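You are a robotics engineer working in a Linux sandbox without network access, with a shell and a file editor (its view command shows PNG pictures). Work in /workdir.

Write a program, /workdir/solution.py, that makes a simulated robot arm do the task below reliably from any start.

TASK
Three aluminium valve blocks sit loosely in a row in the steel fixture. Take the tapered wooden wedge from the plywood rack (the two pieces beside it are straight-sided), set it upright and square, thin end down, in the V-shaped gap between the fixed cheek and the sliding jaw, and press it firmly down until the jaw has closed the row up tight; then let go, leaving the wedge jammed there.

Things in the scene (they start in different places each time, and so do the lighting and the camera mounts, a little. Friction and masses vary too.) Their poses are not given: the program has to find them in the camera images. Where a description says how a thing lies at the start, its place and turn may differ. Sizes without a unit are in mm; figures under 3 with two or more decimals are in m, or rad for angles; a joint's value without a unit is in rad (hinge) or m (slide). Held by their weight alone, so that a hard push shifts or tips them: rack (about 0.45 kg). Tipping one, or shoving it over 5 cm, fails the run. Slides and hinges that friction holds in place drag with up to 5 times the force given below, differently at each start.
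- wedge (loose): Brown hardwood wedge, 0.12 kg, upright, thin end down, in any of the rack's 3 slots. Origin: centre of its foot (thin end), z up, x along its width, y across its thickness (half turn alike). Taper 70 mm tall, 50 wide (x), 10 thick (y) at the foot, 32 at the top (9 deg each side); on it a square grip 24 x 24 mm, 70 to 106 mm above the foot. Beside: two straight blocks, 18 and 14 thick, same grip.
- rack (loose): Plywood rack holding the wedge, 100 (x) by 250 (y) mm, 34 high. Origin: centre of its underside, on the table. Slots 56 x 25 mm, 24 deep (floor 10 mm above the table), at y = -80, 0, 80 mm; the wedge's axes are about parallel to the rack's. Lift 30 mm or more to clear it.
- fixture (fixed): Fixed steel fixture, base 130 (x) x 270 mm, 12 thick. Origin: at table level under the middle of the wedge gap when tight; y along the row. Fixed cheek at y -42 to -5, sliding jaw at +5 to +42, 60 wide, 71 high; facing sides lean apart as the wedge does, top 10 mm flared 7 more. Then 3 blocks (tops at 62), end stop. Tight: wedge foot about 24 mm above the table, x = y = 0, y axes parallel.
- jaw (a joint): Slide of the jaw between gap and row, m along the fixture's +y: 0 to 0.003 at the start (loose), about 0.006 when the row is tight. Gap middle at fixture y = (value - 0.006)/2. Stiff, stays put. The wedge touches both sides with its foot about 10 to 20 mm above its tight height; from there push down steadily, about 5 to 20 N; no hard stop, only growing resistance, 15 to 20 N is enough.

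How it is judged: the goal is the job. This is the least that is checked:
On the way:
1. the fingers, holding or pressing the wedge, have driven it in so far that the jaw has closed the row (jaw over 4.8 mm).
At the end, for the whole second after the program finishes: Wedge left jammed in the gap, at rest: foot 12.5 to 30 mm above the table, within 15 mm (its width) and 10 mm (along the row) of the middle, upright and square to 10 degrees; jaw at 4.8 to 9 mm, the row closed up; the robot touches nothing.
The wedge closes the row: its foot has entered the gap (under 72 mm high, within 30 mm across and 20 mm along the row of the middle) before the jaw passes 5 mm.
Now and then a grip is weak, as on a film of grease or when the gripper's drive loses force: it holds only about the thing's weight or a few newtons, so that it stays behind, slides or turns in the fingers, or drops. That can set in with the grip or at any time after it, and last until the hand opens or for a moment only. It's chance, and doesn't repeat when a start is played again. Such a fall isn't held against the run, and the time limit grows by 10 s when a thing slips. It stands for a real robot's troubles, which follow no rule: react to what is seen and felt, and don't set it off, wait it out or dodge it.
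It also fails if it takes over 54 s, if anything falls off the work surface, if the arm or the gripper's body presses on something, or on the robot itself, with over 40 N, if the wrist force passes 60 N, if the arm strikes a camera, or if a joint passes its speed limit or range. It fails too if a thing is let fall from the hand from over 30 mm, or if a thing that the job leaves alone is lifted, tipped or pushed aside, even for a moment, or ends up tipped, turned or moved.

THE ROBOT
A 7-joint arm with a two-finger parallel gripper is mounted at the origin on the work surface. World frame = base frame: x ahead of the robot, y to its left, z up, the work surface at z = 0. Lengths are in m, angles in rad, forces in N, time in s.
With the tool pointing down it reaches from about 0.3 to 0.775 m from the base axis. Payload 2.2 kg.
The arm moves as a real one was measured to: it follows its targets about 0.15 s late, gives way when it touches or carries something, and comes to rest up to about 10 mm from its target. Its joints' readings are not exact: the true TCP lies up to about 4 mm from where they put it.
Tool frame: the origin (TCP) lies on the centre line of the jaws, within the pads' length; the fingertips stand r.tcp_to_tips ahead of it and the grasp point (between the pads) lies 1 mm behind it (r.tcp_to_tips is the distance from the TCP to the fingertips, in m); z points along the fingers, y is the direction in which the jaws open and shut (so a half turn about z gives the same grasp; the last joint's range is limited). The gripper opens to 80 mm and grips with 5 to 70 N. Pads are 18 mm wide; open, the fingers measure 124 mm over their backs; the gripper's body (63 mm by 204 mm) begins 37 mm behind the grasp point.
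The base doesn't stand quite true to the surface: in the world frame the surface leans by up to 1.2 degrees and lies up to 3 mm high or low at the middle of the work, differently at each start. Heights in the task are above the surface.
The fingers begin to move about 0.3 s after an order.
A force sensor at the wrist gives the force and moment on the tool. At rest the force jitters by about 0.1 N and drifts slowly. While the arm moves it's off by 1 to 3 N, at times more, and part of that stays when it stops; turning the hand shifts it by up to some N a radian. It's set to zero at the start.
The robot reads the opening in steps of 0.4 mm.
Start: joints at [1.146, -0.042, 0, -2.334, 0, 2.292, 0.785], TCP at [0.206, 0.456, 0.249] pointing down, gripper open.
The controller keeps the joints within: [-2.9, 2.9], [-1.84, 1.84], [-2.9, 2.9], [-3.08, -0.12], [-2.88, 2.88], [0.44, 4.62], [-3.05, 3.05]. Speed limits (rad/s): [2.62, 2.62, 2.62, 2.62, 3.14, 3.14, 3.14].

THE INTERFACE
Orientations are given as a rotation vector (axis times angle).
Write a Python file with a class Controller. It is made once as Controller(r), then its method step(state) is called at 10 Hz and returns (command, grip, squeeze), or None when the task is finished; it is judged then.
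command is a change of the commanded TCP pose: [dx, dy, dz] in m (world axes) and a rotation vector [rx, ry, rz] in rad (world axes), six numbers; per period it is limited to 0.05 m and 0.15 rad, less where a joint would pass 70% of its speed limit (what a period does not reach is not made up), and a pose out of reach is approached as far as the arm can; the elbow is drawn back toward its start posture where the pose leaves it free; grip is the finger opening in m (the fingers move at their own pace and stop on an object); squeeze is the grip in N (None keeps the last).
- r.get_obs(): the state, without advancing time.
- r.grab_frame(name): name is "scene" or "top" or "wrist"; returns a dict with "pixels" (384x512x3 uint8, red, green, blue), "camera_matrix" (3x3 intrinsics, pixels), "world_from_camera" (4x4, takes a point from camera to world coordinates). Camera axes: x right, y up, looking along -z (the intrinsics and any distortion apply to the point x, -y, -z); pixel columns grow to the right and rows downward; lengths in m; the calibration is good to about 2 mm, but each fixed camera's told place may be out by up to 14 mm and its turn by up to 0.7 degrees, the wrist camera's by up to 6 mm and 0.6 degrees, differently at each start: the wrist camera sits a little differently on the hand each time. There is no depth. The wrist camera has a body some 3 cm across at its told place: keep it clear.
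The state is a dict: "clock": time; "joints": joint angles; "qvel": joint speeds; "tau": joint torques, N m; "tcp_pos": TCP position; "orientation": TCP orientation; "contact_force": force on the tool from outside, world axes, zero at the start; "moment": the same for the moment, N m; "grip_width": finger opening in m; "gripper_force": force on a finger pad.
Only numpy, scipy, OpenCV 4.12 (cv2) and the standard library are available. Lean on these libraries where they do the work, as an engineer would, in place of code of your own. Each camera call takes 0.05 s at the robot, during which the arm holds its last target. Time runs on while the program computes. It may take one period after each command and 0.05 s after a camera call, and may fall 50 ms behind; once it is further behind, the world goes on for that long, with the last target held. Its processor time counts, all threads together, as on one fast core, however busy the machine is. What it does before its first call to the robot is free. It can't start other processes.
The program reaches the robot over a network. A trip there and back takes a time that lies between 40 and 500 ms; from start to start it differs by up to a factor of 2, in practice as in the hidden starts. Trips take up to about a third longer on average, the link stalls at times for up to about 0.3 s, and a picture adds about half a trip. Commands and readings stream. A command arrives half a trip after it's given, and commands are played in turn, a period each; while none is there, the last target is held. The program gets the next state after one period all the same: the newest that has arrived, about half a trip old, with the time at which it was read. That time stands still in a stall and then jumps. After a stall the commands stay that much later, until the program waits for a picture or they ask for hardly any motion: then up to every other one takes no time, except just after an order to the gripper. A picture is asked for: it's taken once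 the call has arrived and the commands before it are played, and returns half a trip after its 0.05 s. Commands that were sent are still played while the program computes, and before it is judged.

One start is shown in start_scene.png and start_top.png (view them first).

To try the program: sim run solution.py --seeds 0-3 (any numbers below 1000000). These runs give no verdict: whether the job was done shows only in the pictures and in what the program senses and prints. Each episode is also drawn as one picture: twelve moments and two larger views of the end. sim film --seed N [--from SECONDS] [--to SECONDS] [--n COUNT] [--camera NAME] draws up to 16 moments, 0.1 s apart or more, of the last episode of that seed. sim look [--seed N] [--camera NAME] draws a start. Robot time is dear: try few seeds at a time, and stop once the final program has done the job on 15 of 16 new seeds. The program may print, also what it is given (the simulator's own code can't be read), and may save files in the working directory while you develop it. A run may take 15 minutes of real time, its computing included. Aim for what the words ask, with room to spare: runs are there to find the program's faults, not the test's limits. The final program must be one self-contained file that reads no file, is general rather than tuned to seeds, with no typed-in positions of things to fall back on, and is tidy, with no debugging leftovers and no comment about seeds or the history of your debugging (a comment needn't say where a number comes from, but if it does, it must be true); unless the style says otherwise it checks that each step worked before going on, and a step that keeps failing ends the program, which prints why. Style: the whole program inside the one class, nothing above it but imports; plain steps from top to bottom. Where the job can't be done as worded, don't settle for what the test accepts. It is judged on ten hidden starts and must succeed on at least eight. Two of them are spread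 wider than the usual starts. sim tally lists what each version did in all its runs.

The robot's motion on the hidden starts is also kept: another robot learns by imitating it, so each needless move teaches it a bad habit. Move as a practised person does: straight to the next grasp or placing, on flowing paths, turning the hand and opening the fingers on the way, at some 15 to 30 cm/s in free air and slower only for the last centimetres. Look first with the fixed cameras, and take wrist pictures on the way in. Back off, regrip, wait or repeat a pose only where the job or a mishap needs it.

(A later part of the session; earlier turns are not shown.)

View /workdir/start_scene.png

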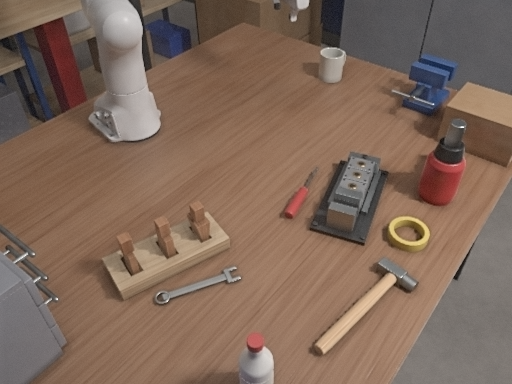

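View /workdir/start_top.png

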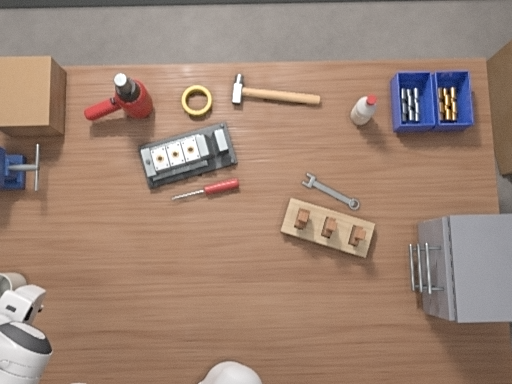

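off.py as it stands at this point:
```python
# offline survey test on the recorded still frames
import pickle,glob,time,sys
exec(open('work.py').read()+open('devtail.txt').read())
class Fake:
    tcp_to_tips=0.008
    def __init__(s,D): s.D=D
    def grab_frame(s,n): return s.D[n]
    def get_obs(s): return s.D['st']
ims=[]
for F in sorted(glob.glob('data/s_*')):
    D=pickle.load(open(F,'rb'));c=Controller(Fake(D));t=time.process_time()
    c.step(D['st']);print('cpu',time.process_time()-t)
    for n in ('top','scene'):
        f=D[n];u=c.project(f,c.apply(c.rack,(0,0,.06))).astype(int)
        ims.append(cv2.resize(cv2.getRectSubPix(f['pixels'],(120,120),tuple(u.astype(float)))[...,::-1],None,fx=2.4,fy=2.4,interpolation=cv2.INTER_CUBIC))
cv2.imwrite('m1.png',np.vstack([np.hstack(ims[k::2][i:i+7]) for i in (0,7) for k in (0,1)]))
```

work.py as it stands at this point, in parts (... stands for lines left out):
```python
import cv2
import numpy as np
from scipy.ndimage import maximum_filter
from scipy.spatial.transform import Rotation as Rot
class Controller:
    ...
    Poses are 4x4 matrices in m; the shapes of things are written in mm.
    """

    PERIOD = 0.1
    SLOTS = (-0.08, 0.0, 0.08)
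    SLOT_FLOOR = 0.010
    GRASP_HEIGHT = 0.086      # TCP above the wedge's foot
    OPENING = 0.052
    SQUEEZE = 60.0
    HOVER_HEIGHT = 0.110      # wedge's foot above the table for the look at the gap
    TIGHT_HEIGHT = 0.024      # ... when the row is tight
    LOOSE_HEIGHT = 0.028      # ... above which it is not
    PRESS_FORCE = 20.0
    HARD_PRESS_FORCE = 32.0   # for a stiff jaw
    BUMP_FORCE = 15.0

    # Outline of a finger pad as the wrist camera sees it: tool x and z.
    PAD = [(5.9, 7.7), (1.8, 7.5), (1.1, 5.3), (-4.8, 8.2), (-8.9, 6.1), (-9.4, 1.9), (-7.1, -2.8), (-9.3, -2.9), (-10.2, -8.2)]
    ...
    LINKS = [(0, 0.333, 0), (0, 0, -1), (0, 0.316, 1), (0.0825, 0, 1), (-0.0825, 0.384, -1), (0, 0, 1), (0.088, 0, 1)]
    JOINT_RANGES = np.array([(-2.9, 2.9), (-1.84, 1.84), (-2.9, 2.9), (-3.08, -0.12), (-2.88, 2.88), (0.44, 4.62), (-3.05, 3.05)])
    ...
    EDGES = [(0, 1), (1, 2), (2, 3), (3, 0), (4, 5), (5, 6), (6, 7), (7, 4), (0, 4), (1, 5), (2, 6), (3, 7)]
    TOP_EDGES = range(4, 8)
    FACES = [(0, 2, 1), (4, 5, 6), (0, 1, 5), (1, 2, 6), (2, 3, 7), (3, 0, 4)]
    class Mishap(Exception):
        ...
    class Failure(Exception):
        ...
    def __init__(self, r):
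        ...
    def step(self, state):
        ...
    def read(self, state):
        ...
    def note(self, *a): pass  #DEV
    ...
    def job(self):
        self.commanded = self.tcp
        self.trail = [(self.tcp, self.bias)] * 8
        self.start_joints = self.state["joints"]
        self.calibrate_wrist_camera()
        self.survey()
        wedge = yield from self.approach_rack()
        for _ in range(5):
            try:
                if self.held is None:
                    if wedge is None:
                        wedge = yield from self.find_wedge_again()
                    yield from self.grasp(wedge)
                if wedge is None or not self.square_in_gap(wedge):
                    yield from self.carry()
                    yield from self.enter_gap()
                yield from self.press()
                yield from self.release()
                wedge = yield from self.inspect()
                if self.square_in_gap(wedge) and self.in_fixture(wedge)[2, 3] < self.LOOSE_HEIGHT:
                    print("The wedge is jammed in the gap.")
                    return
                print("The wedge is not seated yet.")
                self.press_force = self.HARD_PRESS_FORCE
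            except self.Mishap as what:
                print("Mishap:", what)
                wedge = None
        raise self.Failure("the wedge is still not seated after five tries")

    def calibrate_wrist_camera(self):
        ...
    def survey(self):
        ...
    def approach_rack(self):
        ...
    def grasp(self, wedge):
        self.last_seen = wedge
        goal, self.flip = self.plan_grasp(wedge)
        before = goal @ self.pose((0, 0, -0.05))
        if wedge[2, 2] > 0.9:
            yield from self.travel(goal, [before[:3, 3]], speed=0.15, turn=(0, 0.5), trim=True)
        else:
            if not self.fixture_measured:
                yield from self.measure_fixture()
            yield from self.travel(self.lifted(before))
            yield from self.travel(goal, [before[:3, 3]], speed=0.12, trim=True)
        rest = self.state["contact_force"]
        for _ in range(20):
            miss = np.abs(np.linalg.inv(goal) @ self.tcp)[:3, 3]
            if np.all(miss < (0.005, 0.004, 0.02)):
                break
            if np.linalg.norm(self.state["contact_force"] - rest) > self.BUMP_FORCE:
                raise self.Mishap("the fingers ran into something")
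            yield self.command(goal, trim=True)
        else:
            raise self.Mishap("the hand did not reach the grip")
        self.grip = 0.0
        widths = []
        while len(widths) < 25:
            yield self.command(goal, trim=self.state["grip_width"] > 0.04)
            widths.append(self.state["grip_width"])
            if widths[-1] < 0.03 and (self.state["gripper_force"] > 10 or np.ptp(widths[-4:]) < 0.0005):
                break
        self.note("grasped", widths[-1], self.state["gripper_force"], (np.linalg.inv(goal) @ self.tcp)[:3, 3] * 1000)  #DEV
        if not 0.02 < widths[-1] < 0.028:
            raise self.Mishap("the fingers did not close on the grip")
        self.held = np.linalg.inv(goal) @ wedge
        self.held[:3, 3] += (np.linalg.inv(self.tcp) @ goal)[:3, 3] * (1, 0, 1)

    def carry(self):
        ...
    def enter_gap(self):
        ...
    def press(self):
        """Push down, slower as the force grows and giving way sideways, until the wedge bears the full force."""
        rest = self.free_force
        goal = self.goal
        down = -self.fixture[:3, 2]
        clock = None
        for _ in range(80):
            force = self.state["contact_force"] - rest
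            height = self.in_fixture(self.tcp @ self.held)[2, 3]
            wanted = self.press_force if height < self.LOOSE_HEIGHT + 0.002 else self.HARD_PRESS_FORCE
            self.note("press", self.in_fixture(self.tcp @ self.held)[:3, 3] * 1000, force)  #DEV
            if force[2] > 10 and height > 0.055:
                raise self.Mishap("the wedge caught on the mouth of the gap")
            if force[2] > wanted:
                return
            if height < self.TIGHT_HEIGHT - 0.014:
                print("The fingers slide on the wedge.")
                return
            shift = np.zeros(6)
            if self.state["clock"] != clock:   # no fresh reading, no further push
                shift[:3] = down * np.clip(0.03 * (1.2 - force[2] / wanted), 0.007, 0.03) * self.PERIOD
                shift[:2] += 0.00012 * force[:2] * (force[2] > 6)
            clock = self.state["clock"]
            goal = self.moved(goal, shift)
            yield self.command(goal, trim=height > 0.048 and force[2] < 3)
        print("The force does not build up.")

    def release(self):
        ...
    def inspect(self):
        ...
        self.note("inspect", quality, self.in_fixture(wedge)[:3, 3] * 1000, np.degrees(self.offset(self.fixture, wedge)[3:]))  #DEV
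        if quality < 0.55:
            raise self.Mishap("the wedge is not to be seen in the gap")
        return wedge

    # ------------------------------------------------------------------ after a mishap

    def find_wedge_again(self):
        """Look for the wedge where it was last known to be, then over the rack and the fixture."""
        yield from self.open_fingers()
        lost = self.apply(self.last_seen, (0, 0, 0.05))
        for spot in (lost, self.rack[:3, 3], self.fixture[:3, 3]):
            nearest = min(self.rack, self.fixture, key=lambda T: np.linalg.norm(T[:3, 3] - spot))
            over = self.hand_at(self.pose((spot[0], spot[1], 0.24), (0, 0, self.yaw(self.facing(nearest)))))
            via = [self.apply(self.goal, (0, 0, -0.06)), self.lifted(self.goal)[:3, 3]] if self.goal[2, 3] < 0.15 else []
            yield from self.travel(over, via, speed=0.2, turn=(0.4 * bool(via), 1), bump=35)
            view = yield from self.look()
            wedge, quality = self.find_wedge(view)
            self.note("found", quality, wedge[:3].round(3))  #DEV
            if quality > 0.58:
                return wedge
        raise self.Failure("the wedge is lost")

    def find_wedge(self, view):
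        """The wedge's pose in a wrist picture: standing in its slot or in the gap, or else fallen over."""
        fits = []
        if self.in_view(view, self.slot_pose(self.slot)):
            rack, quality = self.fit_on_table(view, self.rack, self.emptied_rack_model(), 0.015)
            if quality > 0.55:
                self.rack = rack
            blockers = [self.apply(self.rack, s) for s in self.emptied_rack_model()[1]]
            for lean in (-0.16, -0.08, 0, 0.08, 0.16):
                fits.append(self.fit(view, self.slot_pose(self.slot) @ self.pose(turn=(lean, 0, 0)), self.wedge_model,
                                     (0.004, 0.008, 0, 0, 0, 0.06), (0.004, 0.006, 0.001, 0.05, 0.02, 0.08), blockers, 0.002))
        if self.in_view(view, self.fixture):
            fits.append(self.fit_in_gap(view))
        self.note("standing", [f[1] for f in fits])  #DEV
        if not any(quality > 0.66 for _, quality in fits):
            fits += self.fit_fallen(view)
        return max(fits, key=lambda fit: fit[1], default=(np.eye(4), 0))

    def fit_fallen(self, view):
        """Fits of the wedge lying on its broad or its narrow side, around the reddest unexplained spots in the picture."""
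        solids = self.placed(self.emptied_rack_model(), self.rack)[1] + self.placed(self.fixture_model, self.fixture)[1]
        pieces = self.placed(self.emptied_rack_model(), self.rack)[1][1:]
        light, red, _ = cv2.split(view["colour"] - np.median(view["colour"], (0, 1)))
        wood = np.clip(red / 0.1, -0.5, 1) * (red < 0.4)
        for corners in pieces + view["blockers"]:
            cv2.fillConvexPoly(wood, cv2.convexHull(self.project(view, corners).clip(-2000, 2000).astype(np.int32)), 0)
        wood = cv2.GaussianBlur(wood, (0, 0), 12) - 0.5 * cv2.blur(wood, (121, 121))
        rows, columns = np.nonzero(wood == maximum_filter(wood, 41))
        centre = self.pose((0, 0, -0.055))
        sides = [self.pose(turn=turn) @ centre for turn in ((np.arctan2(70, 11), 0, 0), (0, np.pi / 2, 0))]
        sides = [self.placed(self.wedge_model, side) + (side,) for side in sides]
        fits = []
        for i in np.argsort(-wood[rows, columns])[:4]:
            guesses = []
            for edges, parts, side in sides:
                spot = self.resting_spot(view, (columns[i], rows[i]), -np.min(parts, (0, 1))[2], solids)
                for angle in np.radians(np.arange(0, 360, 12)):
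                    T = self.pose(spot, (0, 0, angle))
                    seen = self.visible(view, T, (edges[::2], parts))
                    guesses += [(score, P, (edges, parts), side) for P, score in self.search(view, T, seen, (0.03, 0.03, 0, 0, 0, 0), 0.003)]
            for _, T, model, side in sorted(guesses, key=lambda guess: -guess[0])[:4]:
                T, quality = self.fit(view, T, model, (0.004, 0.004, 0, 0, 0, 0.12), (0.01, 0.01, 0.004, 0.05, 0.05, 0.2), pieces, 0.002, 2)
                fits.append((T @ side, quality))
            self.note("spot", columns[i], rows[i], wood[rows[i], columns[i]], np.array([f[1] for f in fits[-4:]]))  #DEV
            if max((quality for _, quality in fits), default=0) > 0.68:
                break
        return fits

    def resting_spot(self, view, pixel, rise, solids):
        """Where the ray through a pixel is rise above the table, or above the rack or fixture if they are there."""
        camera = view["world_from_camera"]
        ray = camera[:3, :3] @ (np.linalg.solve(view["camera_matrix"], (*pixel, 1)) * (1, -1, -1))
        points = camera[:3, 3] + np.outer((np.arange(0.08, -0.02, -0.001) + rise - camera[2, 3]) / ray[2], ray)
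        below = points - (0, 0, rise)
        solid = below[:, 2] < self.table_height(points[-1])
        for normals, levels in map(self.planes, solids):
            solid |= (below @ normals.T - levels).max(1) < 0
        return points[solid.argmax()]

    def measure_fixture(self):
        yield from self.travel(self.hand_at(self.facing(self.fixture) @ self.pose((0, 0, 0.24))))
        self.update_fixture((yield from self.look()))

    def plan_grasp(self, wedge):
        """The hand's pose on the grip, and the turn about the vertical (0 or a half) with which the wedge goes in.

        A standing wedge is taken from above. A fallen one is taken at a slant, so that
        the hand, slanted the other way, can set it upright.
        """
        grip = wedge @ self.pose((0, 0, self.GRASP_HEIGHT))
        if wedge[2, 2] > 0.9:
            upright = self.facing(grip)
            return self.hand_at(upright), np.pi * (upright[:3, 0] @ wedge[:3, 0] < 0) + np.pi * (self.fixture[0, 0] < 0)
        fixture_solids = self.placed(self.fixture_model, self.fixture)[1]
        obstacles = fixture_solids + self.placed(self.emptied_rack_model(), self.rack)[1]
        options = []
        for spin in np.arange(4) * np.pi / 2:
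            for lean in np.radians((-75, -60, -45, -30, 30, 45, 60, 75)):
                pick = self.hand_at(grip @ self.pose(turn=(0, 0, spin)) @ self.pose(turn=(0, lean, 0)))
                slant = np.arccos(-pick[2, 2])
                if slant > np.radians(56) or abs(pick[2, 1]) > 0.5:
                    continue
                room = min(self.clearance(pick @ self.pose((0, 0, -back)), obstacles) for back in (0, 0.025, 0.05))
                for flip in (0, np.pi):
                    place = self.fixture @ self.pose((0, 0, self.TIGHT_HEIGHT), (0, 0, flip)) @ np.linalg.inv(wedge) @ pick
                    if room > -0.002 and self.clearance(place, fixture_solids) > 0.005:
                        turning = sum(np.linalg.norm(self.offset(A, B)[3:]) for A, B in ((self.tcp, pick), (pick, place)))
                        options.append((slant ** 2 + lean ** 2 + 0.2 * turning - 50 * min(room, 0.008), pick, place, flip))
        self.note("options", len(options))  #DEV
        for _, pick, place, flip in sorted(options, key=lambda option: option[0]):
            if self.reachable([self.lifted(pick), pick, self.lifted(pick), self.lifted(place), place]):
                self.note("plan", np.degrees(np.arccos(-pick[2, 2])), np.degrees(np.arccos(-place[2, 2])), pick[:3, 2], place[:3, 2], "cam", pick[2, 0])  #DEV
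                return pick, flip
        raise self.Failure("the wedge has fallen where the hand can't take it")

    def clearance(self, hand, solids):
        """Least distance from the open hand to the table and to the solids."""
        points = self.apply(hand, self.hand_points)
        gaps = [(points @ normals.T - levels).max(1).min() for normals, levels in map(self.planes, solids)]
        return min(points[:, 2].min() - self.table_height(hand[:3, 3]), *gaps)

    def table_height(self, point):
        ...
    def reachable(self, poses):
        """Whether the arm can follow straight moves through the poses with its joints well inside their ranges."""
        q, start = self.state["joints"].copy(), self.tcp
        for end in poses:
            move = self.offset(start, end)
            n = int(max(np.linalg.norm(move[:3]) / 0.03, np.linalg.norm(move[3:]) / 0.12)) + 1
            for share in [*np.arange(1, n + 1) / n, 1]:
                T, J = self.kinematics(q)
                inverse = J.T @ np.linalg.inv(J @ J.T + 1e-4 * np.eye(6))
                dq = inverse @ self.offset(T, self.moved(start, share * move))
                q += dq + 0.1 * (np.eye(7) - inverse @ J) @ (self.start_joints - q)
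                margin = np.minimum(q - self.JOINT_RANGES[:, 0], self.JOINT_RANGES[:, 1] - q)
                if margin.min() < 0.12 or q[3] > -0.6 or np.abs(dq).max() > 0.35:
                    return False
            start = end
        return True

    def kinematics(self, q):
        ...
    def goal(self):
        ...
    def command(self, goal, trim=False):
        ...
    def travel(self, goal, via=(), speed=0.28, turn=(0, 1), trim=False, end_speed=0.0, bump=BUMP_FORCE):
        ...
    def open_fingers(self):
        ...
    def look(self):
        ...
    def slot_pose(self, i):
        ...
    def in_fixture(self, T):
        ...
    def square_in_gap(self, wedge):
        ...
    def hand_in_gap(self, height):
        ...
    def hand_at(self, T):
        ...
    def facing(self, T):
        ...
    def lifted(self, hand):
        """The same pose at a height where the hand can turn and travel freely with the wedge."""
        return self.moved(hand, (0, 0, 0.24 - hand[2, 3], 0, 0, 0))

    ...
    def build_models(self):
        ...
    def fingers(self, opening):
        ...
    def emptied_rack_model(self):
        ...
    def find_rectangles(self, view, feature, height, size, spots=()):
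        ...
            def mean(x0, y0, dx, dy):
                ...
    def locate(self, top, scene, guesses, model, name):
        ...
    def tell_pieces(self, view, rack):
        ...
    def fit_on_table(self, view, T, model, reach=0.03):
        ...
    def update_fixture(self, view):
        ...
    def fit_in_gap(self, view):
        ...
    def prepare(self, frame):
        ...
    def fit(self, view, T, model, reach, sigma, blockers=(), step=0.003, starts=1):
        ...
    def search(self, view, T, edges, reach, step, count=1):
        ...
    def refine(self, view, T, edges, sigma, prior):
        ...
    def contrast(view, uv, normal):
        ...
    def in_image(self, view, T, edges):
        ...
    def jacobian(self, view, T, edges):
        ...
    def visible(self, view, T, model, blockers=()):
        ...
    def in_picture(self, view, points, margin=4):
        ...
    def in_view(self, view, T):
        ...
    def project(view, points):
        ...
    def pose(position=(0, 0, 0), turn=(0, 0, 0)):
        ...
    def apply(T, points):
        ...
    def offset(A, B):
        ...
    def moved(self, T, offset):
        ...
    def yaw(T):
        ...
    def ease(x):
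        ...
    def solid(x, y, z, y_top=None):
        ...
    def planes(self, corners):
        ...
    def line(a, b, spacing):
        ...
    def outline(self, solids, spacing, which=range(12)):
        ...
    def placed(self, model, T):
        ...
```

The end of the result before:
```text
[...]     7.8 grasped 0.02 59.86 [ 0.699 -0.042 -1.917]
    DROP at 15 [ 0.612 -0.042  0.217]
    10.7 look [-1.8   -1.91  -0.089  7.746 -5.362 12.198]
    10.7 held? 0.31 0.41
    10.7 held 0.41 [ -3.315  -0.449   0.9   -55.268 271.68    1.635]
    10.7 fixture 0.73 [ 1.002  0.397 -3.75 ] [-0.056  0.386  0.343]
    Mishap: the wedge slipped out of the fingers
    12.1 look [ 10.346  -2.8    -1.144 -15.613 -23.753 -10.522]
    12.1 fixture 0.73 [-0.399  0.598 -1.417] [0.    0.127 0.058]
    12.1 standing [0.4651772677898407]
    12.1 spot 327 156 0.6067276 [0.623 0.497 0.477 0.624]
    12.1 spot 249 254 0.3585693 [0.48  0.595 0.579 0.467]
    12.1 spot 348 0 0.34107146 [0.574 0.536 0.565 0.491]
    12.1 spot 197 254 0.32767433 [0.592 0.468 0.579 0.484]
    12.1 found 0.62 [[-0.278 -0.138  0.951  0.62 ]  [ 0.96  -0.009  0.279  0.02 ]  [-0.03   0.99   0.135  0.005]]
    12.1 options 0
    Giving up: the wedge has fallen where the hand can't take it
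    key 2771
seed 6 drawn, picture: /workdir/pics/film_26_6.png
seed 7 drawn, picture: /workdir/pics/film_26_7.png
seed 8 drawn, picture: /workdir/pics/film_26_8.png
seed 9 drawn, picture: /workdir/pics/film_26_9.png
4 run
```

```bash
cd /workdir; cat > offc.py <<'E'
# replay find_wedge + plan_grasp on recorded contexts
import pickle,glob,time,sys
exec(open('work.py').read()+open('devtail.txt').read())
ims=[]
for F in sorted(glob.glob('data/c_*'),key=os.path.getmtime)[int(sys.argv[1]) if len(sys.argv)>1 else 0:]:
    x=pickle.load(open(F,'rb'))[0];c=Controller(type('R',(),{'tcp_to_tips':.008})());print(F)
    c.read(x['state']);c.rack,c.fixture,c.slot,c.fixture_measured,c.start_joints=x['rack'],x['fixture'],x['slot'],x['fm'],x['q0'];c.last_seen=x['last']
    v=c.prepare(x['view']);v['blockers']=x['view']['blockers'];t=time.process_time()
    W,q=c.find_wedge(v);print('  q',round(q,2),W[:3,3],W[:3,2],'last',x['last'][:3,3],'cpu',round(time.process_time()-t,1));t=time.process_time()
    im=cv2.resize(v['pixels'][...,::-1],None,fx=1.3,fy=1.3,interpolation=cv2.INTER_CUBIC)
    for u in c.project(v,c.apply(W,c.visible(v,W,c.wedge_model)[:,:3])): cv2.circle(im,tuple(((u+.5)*1.3-.5).round().astype(int)),0,(0,255,0),-1)
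    cv2.putText(im,F[7:11]+' %.2f'%q,(5,20),0,.7,(255,255,255));ims.append(im)
    try: c.plan_grasp(W)
    except Exception as e: print('  FAIL',repr(e))
    print('  cpu',round(time.process_time()-t,1))
while len(ims)%3: ims.append(ims[0]*0)
cv2.imwrite('m1.png',np.vstack([np.hstack(ims[i:i+3]) for i in range(0,len(ims),3)]))
E
python3 offc.py | grep -v spot; sim film --seed 7 --from 9.5 --to 33 --n 16
```

View /workdir/m1.png

View /workdir/pics/film_26_8.png

```text
data/c_2771_20217.pkl
12.1 fixture 0.73 [-0.399  0.598 -1.417] [0.    0.127 0.058]
12.1 standing [0.4651772677898407]
  q 0.62 [0.62  0.02  0.005] [0.951 0.279 0.135] last [0.626 0.092 0.116] cpu 3.3
12.1 options 0
  FAIL Failure("the wedge has fallen where the hand can't take it")
  cpu 0.1
data/c_3493_20224.pkl
11.5 fixture 0.77 [-0.484  0.425  0.203] [ 0.166  0.079 -0.077]
11.5 standing [0.45034024119377136]
  q 0.63 [0.388 0.018 0.01 ] [-0.742  0.652  0.157] last [0.41  0.098 0.108] cpu 2.8
11.5 options 4
  FAIL Failure("the wedge has fallen where the hand can't take it")
  cpu 0.2
data/c_6462_20260.pkl
11.7 fixture 0.80 [-2.978  5.428 -1.982] [0.2   0.083 0.506]
11.7 standing [0.48563992977142334]
  q 0.64 [0.515 0.006 0.004] [-0.271  0.947  0.172] last [0.51  0.072 0.108] cpu 2.6
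11.7 options 3
11.7 plan 5.24 75.21 [ 0.004 -0.091 -0.996] [-0.196  0.947 -0.255] cam 0.09
  cpu 0.2
data/c_1251_20265.pkl
12.5 fixture 0.72 [-0.537  0.67  -2.261] [ 0.716  0.018 -0.049]
12.5 standing [0.3902128338813782]
  q 0.7 [0.546 0.021 0.079] [0.232 0.959 0.163] last [0.544 0.011 0.123] cpu 1.2
12.5 options 15
12.5 plan 35.62 46.14 [-0.137 -0.566 -0.813] [ 0.13   0.709 -0.693] cam -0.58
  cpu 0.2
picture: /workdir/pics/part_0_7.png
```

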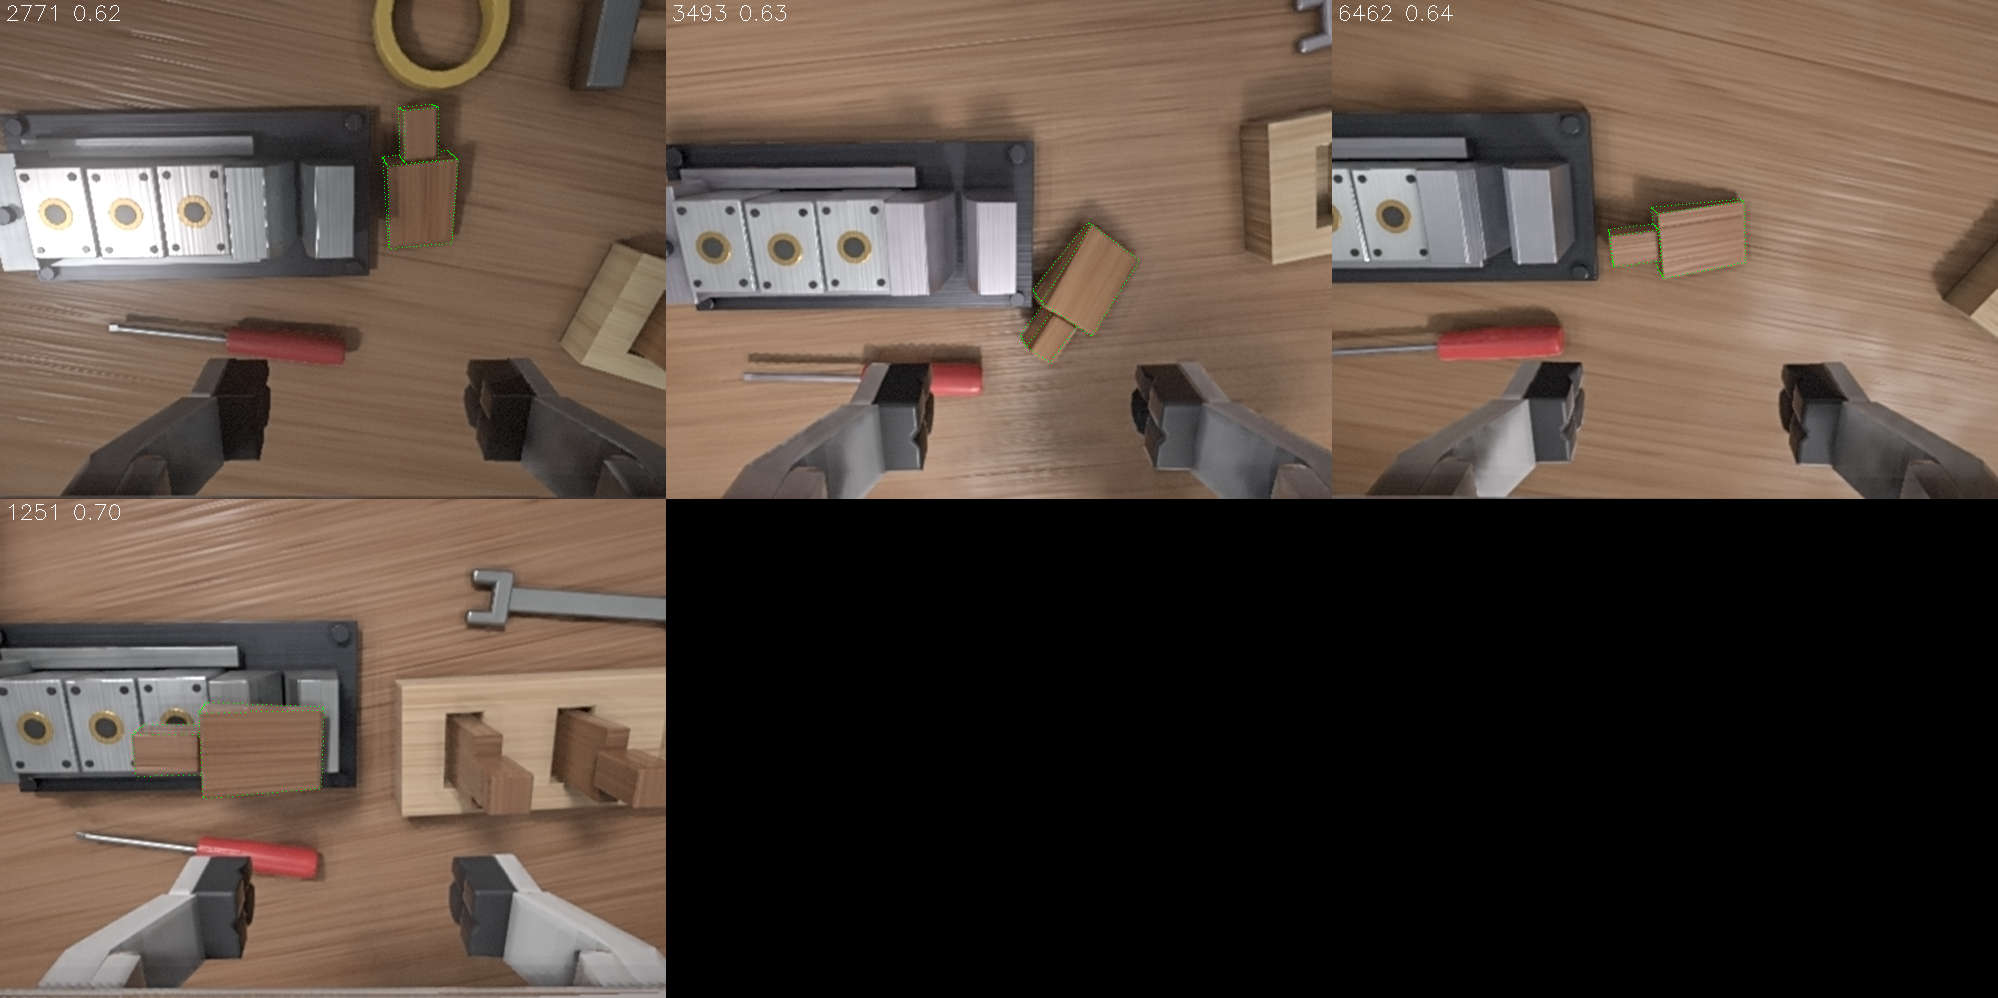

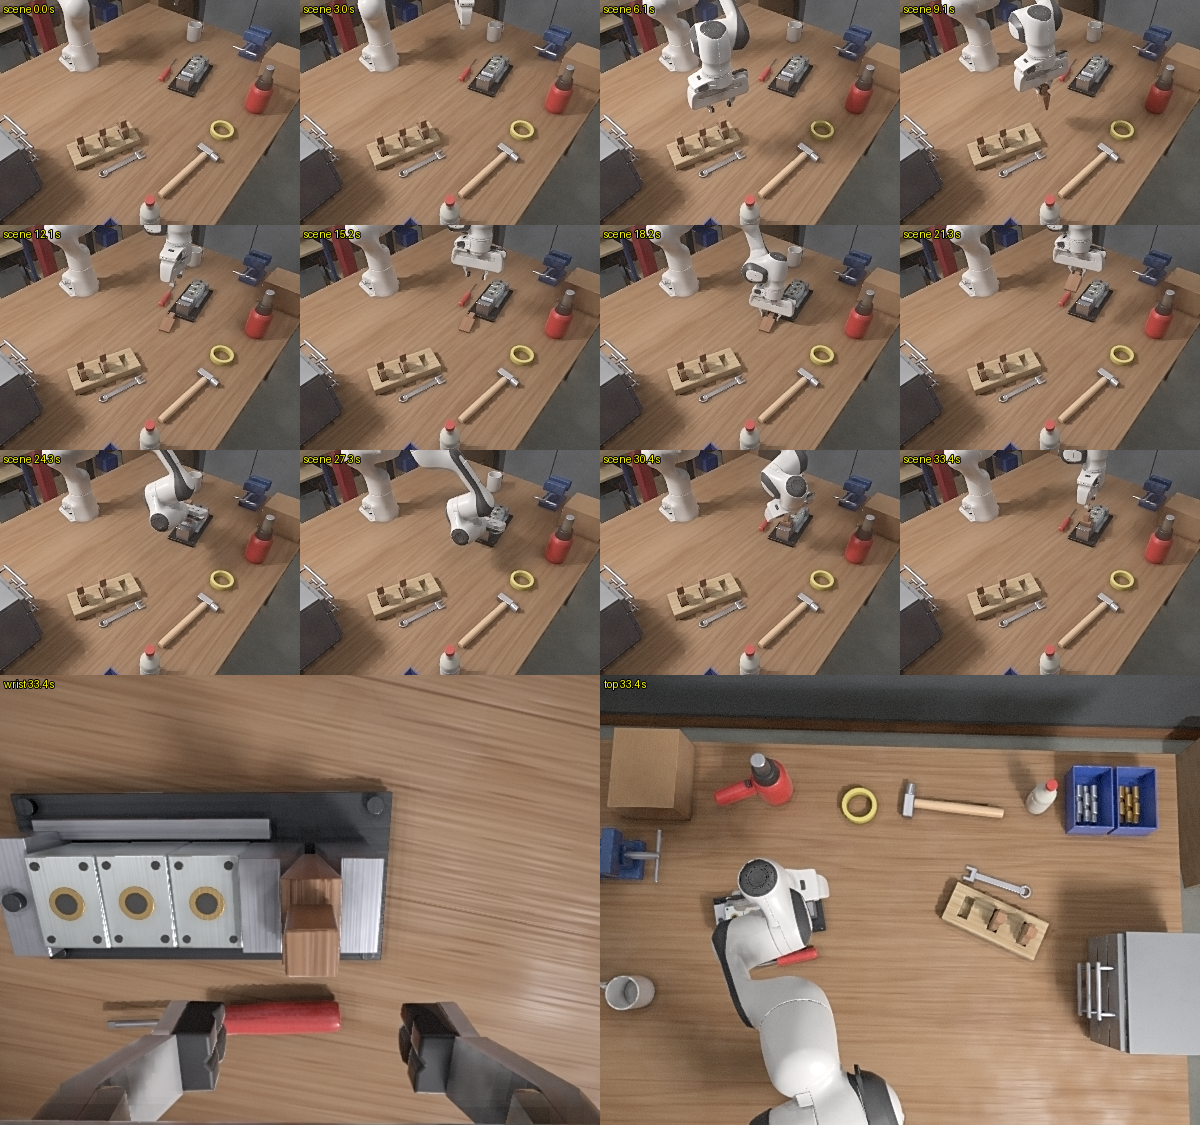

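```bash
cd /workdir; cat > ed.py <<'E'
s=open('work.py').read()
def rep(a,b):
    global s
    assert s.count(a)==1,(s.count(a),a)
    s=s.replace(a,b)
def between(a,b,new):
    global s
    i=s.index(a);j=s.index(b,i);s=s[:i]+new+s[j:]
def save(): open('work.py','w').write(s)
E
python3 - <<'E'
from ed import *
rep('''    LOOSE_HEIGHT = 0.028      # ... above which it is not''','''    LOOSE_HEIGHT = 0.030      # ... above which it is not''')
rep('''                yield from self.press()
''','''                firm = yield from self.press()
''')
rep("if self.square_in_gap(wedge) and self.in_fixture(wedge)[2, 3] < self.LOOSE_HEIGHT:","if firm and self.square_in_gap(wedge) and self.in_fixture(wedge)[2, 3] < self.LOOSE_HEIGHT:")
rep('''                self.press_force = self.HARD_PRESS_FORCE
''','''                if firm:
                    self.press_force = self.HARD_PRESS_FORCE
''')
rep("height < self.LOOSE_HEIGHT + 0.002","height < self.LOOSE_HEIGHT")
rep('''until the wedge bears the full force."""''','''until the wedge bears the full force.

        Returns whether it did.
        """''')
rep('''wanted:
                return
''','''wanted:
                return True
''')
rep('''on the wedge.")
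                return
''','''on the wedge.")
                return False
''')
rep('''        print("The force does not build up.")
''','''        print("The force does not build up.")
        return False
''')
rep('''        goal, self.flip = self.plan_grasp(wedge)
''','''        plan = self.plan_grasp(wedge)
        if plan is None:
            raise self.Mishap("there is no way to take the wedge")
        goal, self.flip = plan
''')
rep('''            if not self.fixture_measured:
                yield from self.measure_fixture()
            yield from self.travel(self.lifted(before))''','''            yield from self.travel(self.lifted(before))''')
between("    def find_wedge_again(","    def find_wedge(self",'''    def find_wedge_again(self):
        """Find the wedge after a mishap, and see to it that the hand can take it."""
        for _ in range(3):
            wedge = yield from self.look_for_wedge()
            if wedge[2, 2] < 0.9 and not self.fixture_measured:
                yield from self.travel(self.hand_at(self.facing(self.fixture) @ self.pose((0, 0, self.FREE_HEIGHT))))
                self.update_fixture((yield from self.look()))
            if self.plan_grasp(wedge) is not None:
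                return wedge
            yield from self.drag_clear(wedge)
        raise self.Failure("the wedge can't be brought within the hand's reach")

    def look_for_wedge(self):
        """Look where the wedge was last known to be, then over the rack and the fixture."""
        yield from self.open_fingers()
        for spot in (self.apply(self.last_seen, (0, 0, 0.05)), self.rack[:3, 3], self.fixture[:3, 3]):
            nearest = min(self.rack, self.fixture, key=lambda T: np.linalg.norm(T[:3, 3] - spot))
            over = self.hand_at(self.pose((spot[0], spot[1], self.FREE_HEIGHT), (0, 0, self.yaw(self.facing(nearest)))))
            via = [self.apply(self.goal, (0, 0, -0.06)), self.lifted(self.goal)[:3, 3]] if self.goal[2, 3] < 0.15 else []
            yield from self.travel(over, via, speed=0.2, turn=(0.4 * bool(via), 1), bump=35)
            wedge, quality = self.find_wedge((yield from self.look()))
            self.note("found", quality, wedge[:3].round(3))  #DEV
            if quality > 0.57:
                return wedge
        raise self.Failure("the wedge is lost")

''')
between("    def measure_fixture(","    def plan_grasp(",'''    def drag_clear(self, wedge):
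        """Put the shut fingertips on the fallen wedge and draw it over the table to where it can be taken."""
        middle = self.apply(wedge, (0, 0, 0.05))
        lying_flat = abs(wedge[2, 1]) > abs(wedge[2, 0])
        touch = middle + (0, 0, (0.013 if lying_flat else 0.025) + self.r.tcp_to_tips)
        hands = [self.hand_at(self.pose(touch, (0, 0, a))) for a in np.radians(np.arange(-75, 76, 15))]
        hand = max(hands, key=lambda T: min(self.clearance(T, self.obstacles()), 0.012) - 0.001 * abs(self.yaw(T)))
        shift = self.plan_drag(wedge, hand)
        self.note("drag", shift, self.clearance(hand, self.obstacles()))  #DEV
        self.grip = 0.0
        goal = self.moved(hand, (0, 0, 0.012, 0, 0, 0))
        yield from self.travel(goal, [self.lifted(hand)[:3, 3] - (0, 0, 0.08)], speed=0.15, turn=(0, 0.6), trim=True, end_speed=0.02)
        while self.state["contact_force"][2] - self.free_force[2] < 4 and goal[2, 3] > hand[2, 3] - 0.025:
            goal = self.moved(goal, (0, 0, -0.015 * self.PERIOD, 0, 0, 0))
            yield self.command(goal)
        yield from self.travel(self.moved(goal, shift), speed=0.07, bump=25)
        self.last_seen = self.moved(wedge, shift)
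        yield from self.travel(self.lifted(self.goal), bump=35)

    def plan_drag(self, wedge, hand):
        """The shortest free shift after which the wedge can be taken."""
        obstacles = self.obstacles()
        outline = self.apply(wedge, self.wedge_model[0][::3, :3])
        room = min(self.distance(outline, obstacles), 0.004) - 0.003
        if outline[:, 2].min() < self.table_height(wedge[:3, 3]) + 0.015:
            for length in (0.04, 0.07, 0.10, 0.14):
                for angle in np.radians(np.arange(0, 360, 30)):
                    way = np.array([np.cos(angle), np.sin(angle), 0, 0, 0, 0])
                    shifts = np.outer(np.linspace(0.01, length + 0.015, 5), way)
                    free = all(self.distance(outline + s[:3], obstacles) > room and self.clearance(self.moved(hand, s), obstacles) > 0
                               for s in shifts)
                    if free and all(self.plan_grasp(self.moved(wedge, d * way)) for d in (length, length + 0.015)):
                        return shifts[-1]
        raise self.Failure("the wedge has fallen where the hand can't take it")

''')
rep('''        obstacles = fixture_solids + self.placed(self.emptied_rack_model(), self.rack)[1]
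''','''        obstacles = self.obstacles()
''')
rep('''        self.note("options", len(options))  #DEV
''','')
rep('''                return pick, flip
        raise self.Failure("the wedge has fallen where the hand can't take it")
''','''                return pick, flip
        return None

    def obstacles(self):
        return self.placed(self.fixture_model, self.fixture)[1] + self.placed(self.emptied_rack_model(), self.rack)[1]
''')
rep('''can set it upright.
''','''can set it upright; None if there is no way to.
''')
rep('''        gaps = [(points @ normals.T - levels).max(1).min() for normals, levels in map(self.planes, solids)]
        return min(points[:, 2].min() - self.table_height(hand[:3, 3]), *gaps)
''','''        return min(points[:, 2].min() - self.table_height(hand[:3, 3]), self.distance(points, solids))

    def distance(self, points, solids):
        return min((normals @ points.T - levels[:, None]).max(0).min() for normals, levels in map(self.planes, solids))
''')
rep("(0, 0, 0.24 - hand[2, 3], 0, 0, 0)","(0, 0, self.FREE_HEIGHT - hand[2, 3], 0, 0, 0)")
rep('''        """The same pose at a height where the hand can turn and travel freely with the wedge."""
''','')
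rep('''    OPENING = 0.052
''','''    FREE_HEIGHT = 0.24        # TCP height at which the hand can turn and travel freely with the wedge
    OPENING = 0.052
''')
rep('''        solids = self.placed(self.emptied_rack_model(), self.rack)[1] + self.placed(self.fixture_model, self.fixture)[1]
''','')
rep("-np.min(parts, (0, 1))[2], solids)","-np.min(parts, (0, 1))[2])")
rep("def resting_spot(self, view, pixel, rise, solids):","def resting_spot(self, view, pixel, rise):")
rep('''        for normals, levels in map(self.planes, solids):
            solid |=''','''        for normals, levels in map(self.planes, self.obstacles()):
            solid |=''')
rep("light, red, _ = cv2.split(view[\"colour\"] - np.median(view[\"colour\"], (0, 1)))","red = view[\"colour\"][..., 1] - np.median(view[\"colour\"][..., 1])")
rep('''        wood = cv2.GaussianBlur(wood, (0, 0), 12) - 0.5 * cv2.blur(wood, (121, 121))
        rows, columns = np.nonzero(wood == maximum_filter(wood, 41))''','''        blobs = cv2.GaussianBlur(wood, (0, 0), 12) - 0.5 * cv2.blur(wood, (121, 121))
        rows, columns = np.nonzero(blobs == maximum_filter(blobs, 41))''')
rep("np.argsort(-wood[rows, columns])","np.argsort(-blobs[rows, columns])")
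rep('''                fits.append((T @ side, quality))
''','''                inside = self.project(view, self.apply(T, 0.6 * model[0][None, :, :3])).astype(np.float32)
                redness = cv2.remap(wood, inside, None, cv2.INTER_NEAREST).mean()
                fits.append((T @ side, quality + 0.2 * (redness - 0.6)))
''')
rep("wood[rows[i], columns[i]]","blobs[rows[i], columns[i]]")
rep("default=0) > 0.68:","default=0) > 0.64:")
save()
E
python3 - <<'E'
s=open('/workdir/offc.py').read()
s=s.replace("    try: c.plan_grasp(W)\n","""    try:
        if c.plan_grasp(W) is None: c.commanded=c.tcp;c.trail=[(c.tcp,c.bias)]*8;next(c.drag_clear(W))
""")
open('/workdir/offc.py','w').write(s)
E
python3 offc.py
```

```text
data/c_2771_20217.pkl
12.1 fixture 0.73 [-0.399  0.598 -1.417] [0.    0.127 0.058]
12.1 standing [0.4651772677898407]
12.1 spot 327 156 0.6067276 [0.634 0.498 0.495 0.635]
12.1 spot 249 254 0.3585693 [0.425 0.51  0.494 0.431]
12.1 spot 348 0 0.34107146 [0.454 0.418 0.452 0.372]
12.1 spot 197 254 0.32767433 [0.507 0.388 0.496 0.393]
  q 0.64 [0.62  0.02  0.005] [0.951 0.279 0.135] last [0.626 0.092 0.116] cpu 2.1
12.1 plan 7.46 75.04 [-0.113 -0.064 -0.992] [-0.191  0.947 -0.258] cam -0.13
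12.1 plan 7.46 75.04 [-0.113 -0.064 -0.992] [-0.191  0.947 -0.258] cam -0.13
12.1 drag [0.055 0.    0.    0.    0.    0.   ] 0.01
  cpu 0.4
data/c_3493_20224.pkl
11.5 fixture 0.77 [-0.484  0.425  0.203] [ 0.166  0.079 -0.077]
11.5 standing [0.45034024119377136]
11.5 spot 315 202 0.54880935 [0.633 0.635 0.545 0.543]
11.5 spot 447 174 0.35165974 [0.185 0.153 0.185 0.248]
11.5 spot 226 292 0.3252434 [0.371 0.363 0.373 0.412]
11.5 spot 0 279 0.30812445 [0.351 0.264 0.275 0.282]
  q 0.63 [0.391 0.022 0.012] [-0.783  0.605  0.14 ] last [0.41  0.098 0.108] cpu 1.9
11.5 plan 6.95 75.49 [ 0.098 -0.071 -0.993] [ 0.08   0.965 -0.251] cam 0.12
11.5 plan 21.95 60.49 [ 0.298 -0.226 -0.928] [ 0.067  0.868 -0.493] cam -0.37
11.5 drag [ 0.134 -0.078  0.     0.     0.     0.   ] 0.02
  cpu 5.4
data/c_6462_20260.pkl
11.7 fixture 0.80 [-2.978  5.428 -1.982] [0.2   0.083 0.506]
11.7 standing [0.48563992977142334]
11.7 spot 233 174 0.36033967 [0.568 0.569 0.51  0.509]
11.7 spot 298 171 0.3587113 [0.513 0.502 0.418 0.508]
11.7 spot 0 347 0.3490539 [-0.102 -0.097  0.088  0.148]
11.7 spot 116 245 0.29321826 [0.484 0.438 0.434 0.456]
  q 0.57 [0.515 0.006 0.004] [-0.271  0.947  0.172] last [0.51  0.072 0.108] cpu 2.0
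11.7 plan 5.24 75.21 [ 0.004 -0.091 -0.996] [-0.196  0.947 -0.255] cam 0.09
  cpu 0.1
data/c_1251_20265.pkl
12.5 fixture 0.72 [-0.537  0.67  -2.261] [ 0.716  0.018 -0.049]
12.5 standing [0.3902128338813782]
12.5 spot 174 190 0.45581982 [0.66  0.353 0.38  0.413]
  q 0.66 [0.546 0.021 0.079] [0.232 0.959 0.163] last [0.544 0.011 0.123] cpu 0.7
12.5 plan 35.62 46.14 [-0.137 -0.566 -0.813] [ 0.13   0.709 -0.693] cam -0.58
  cpu 0.1
```

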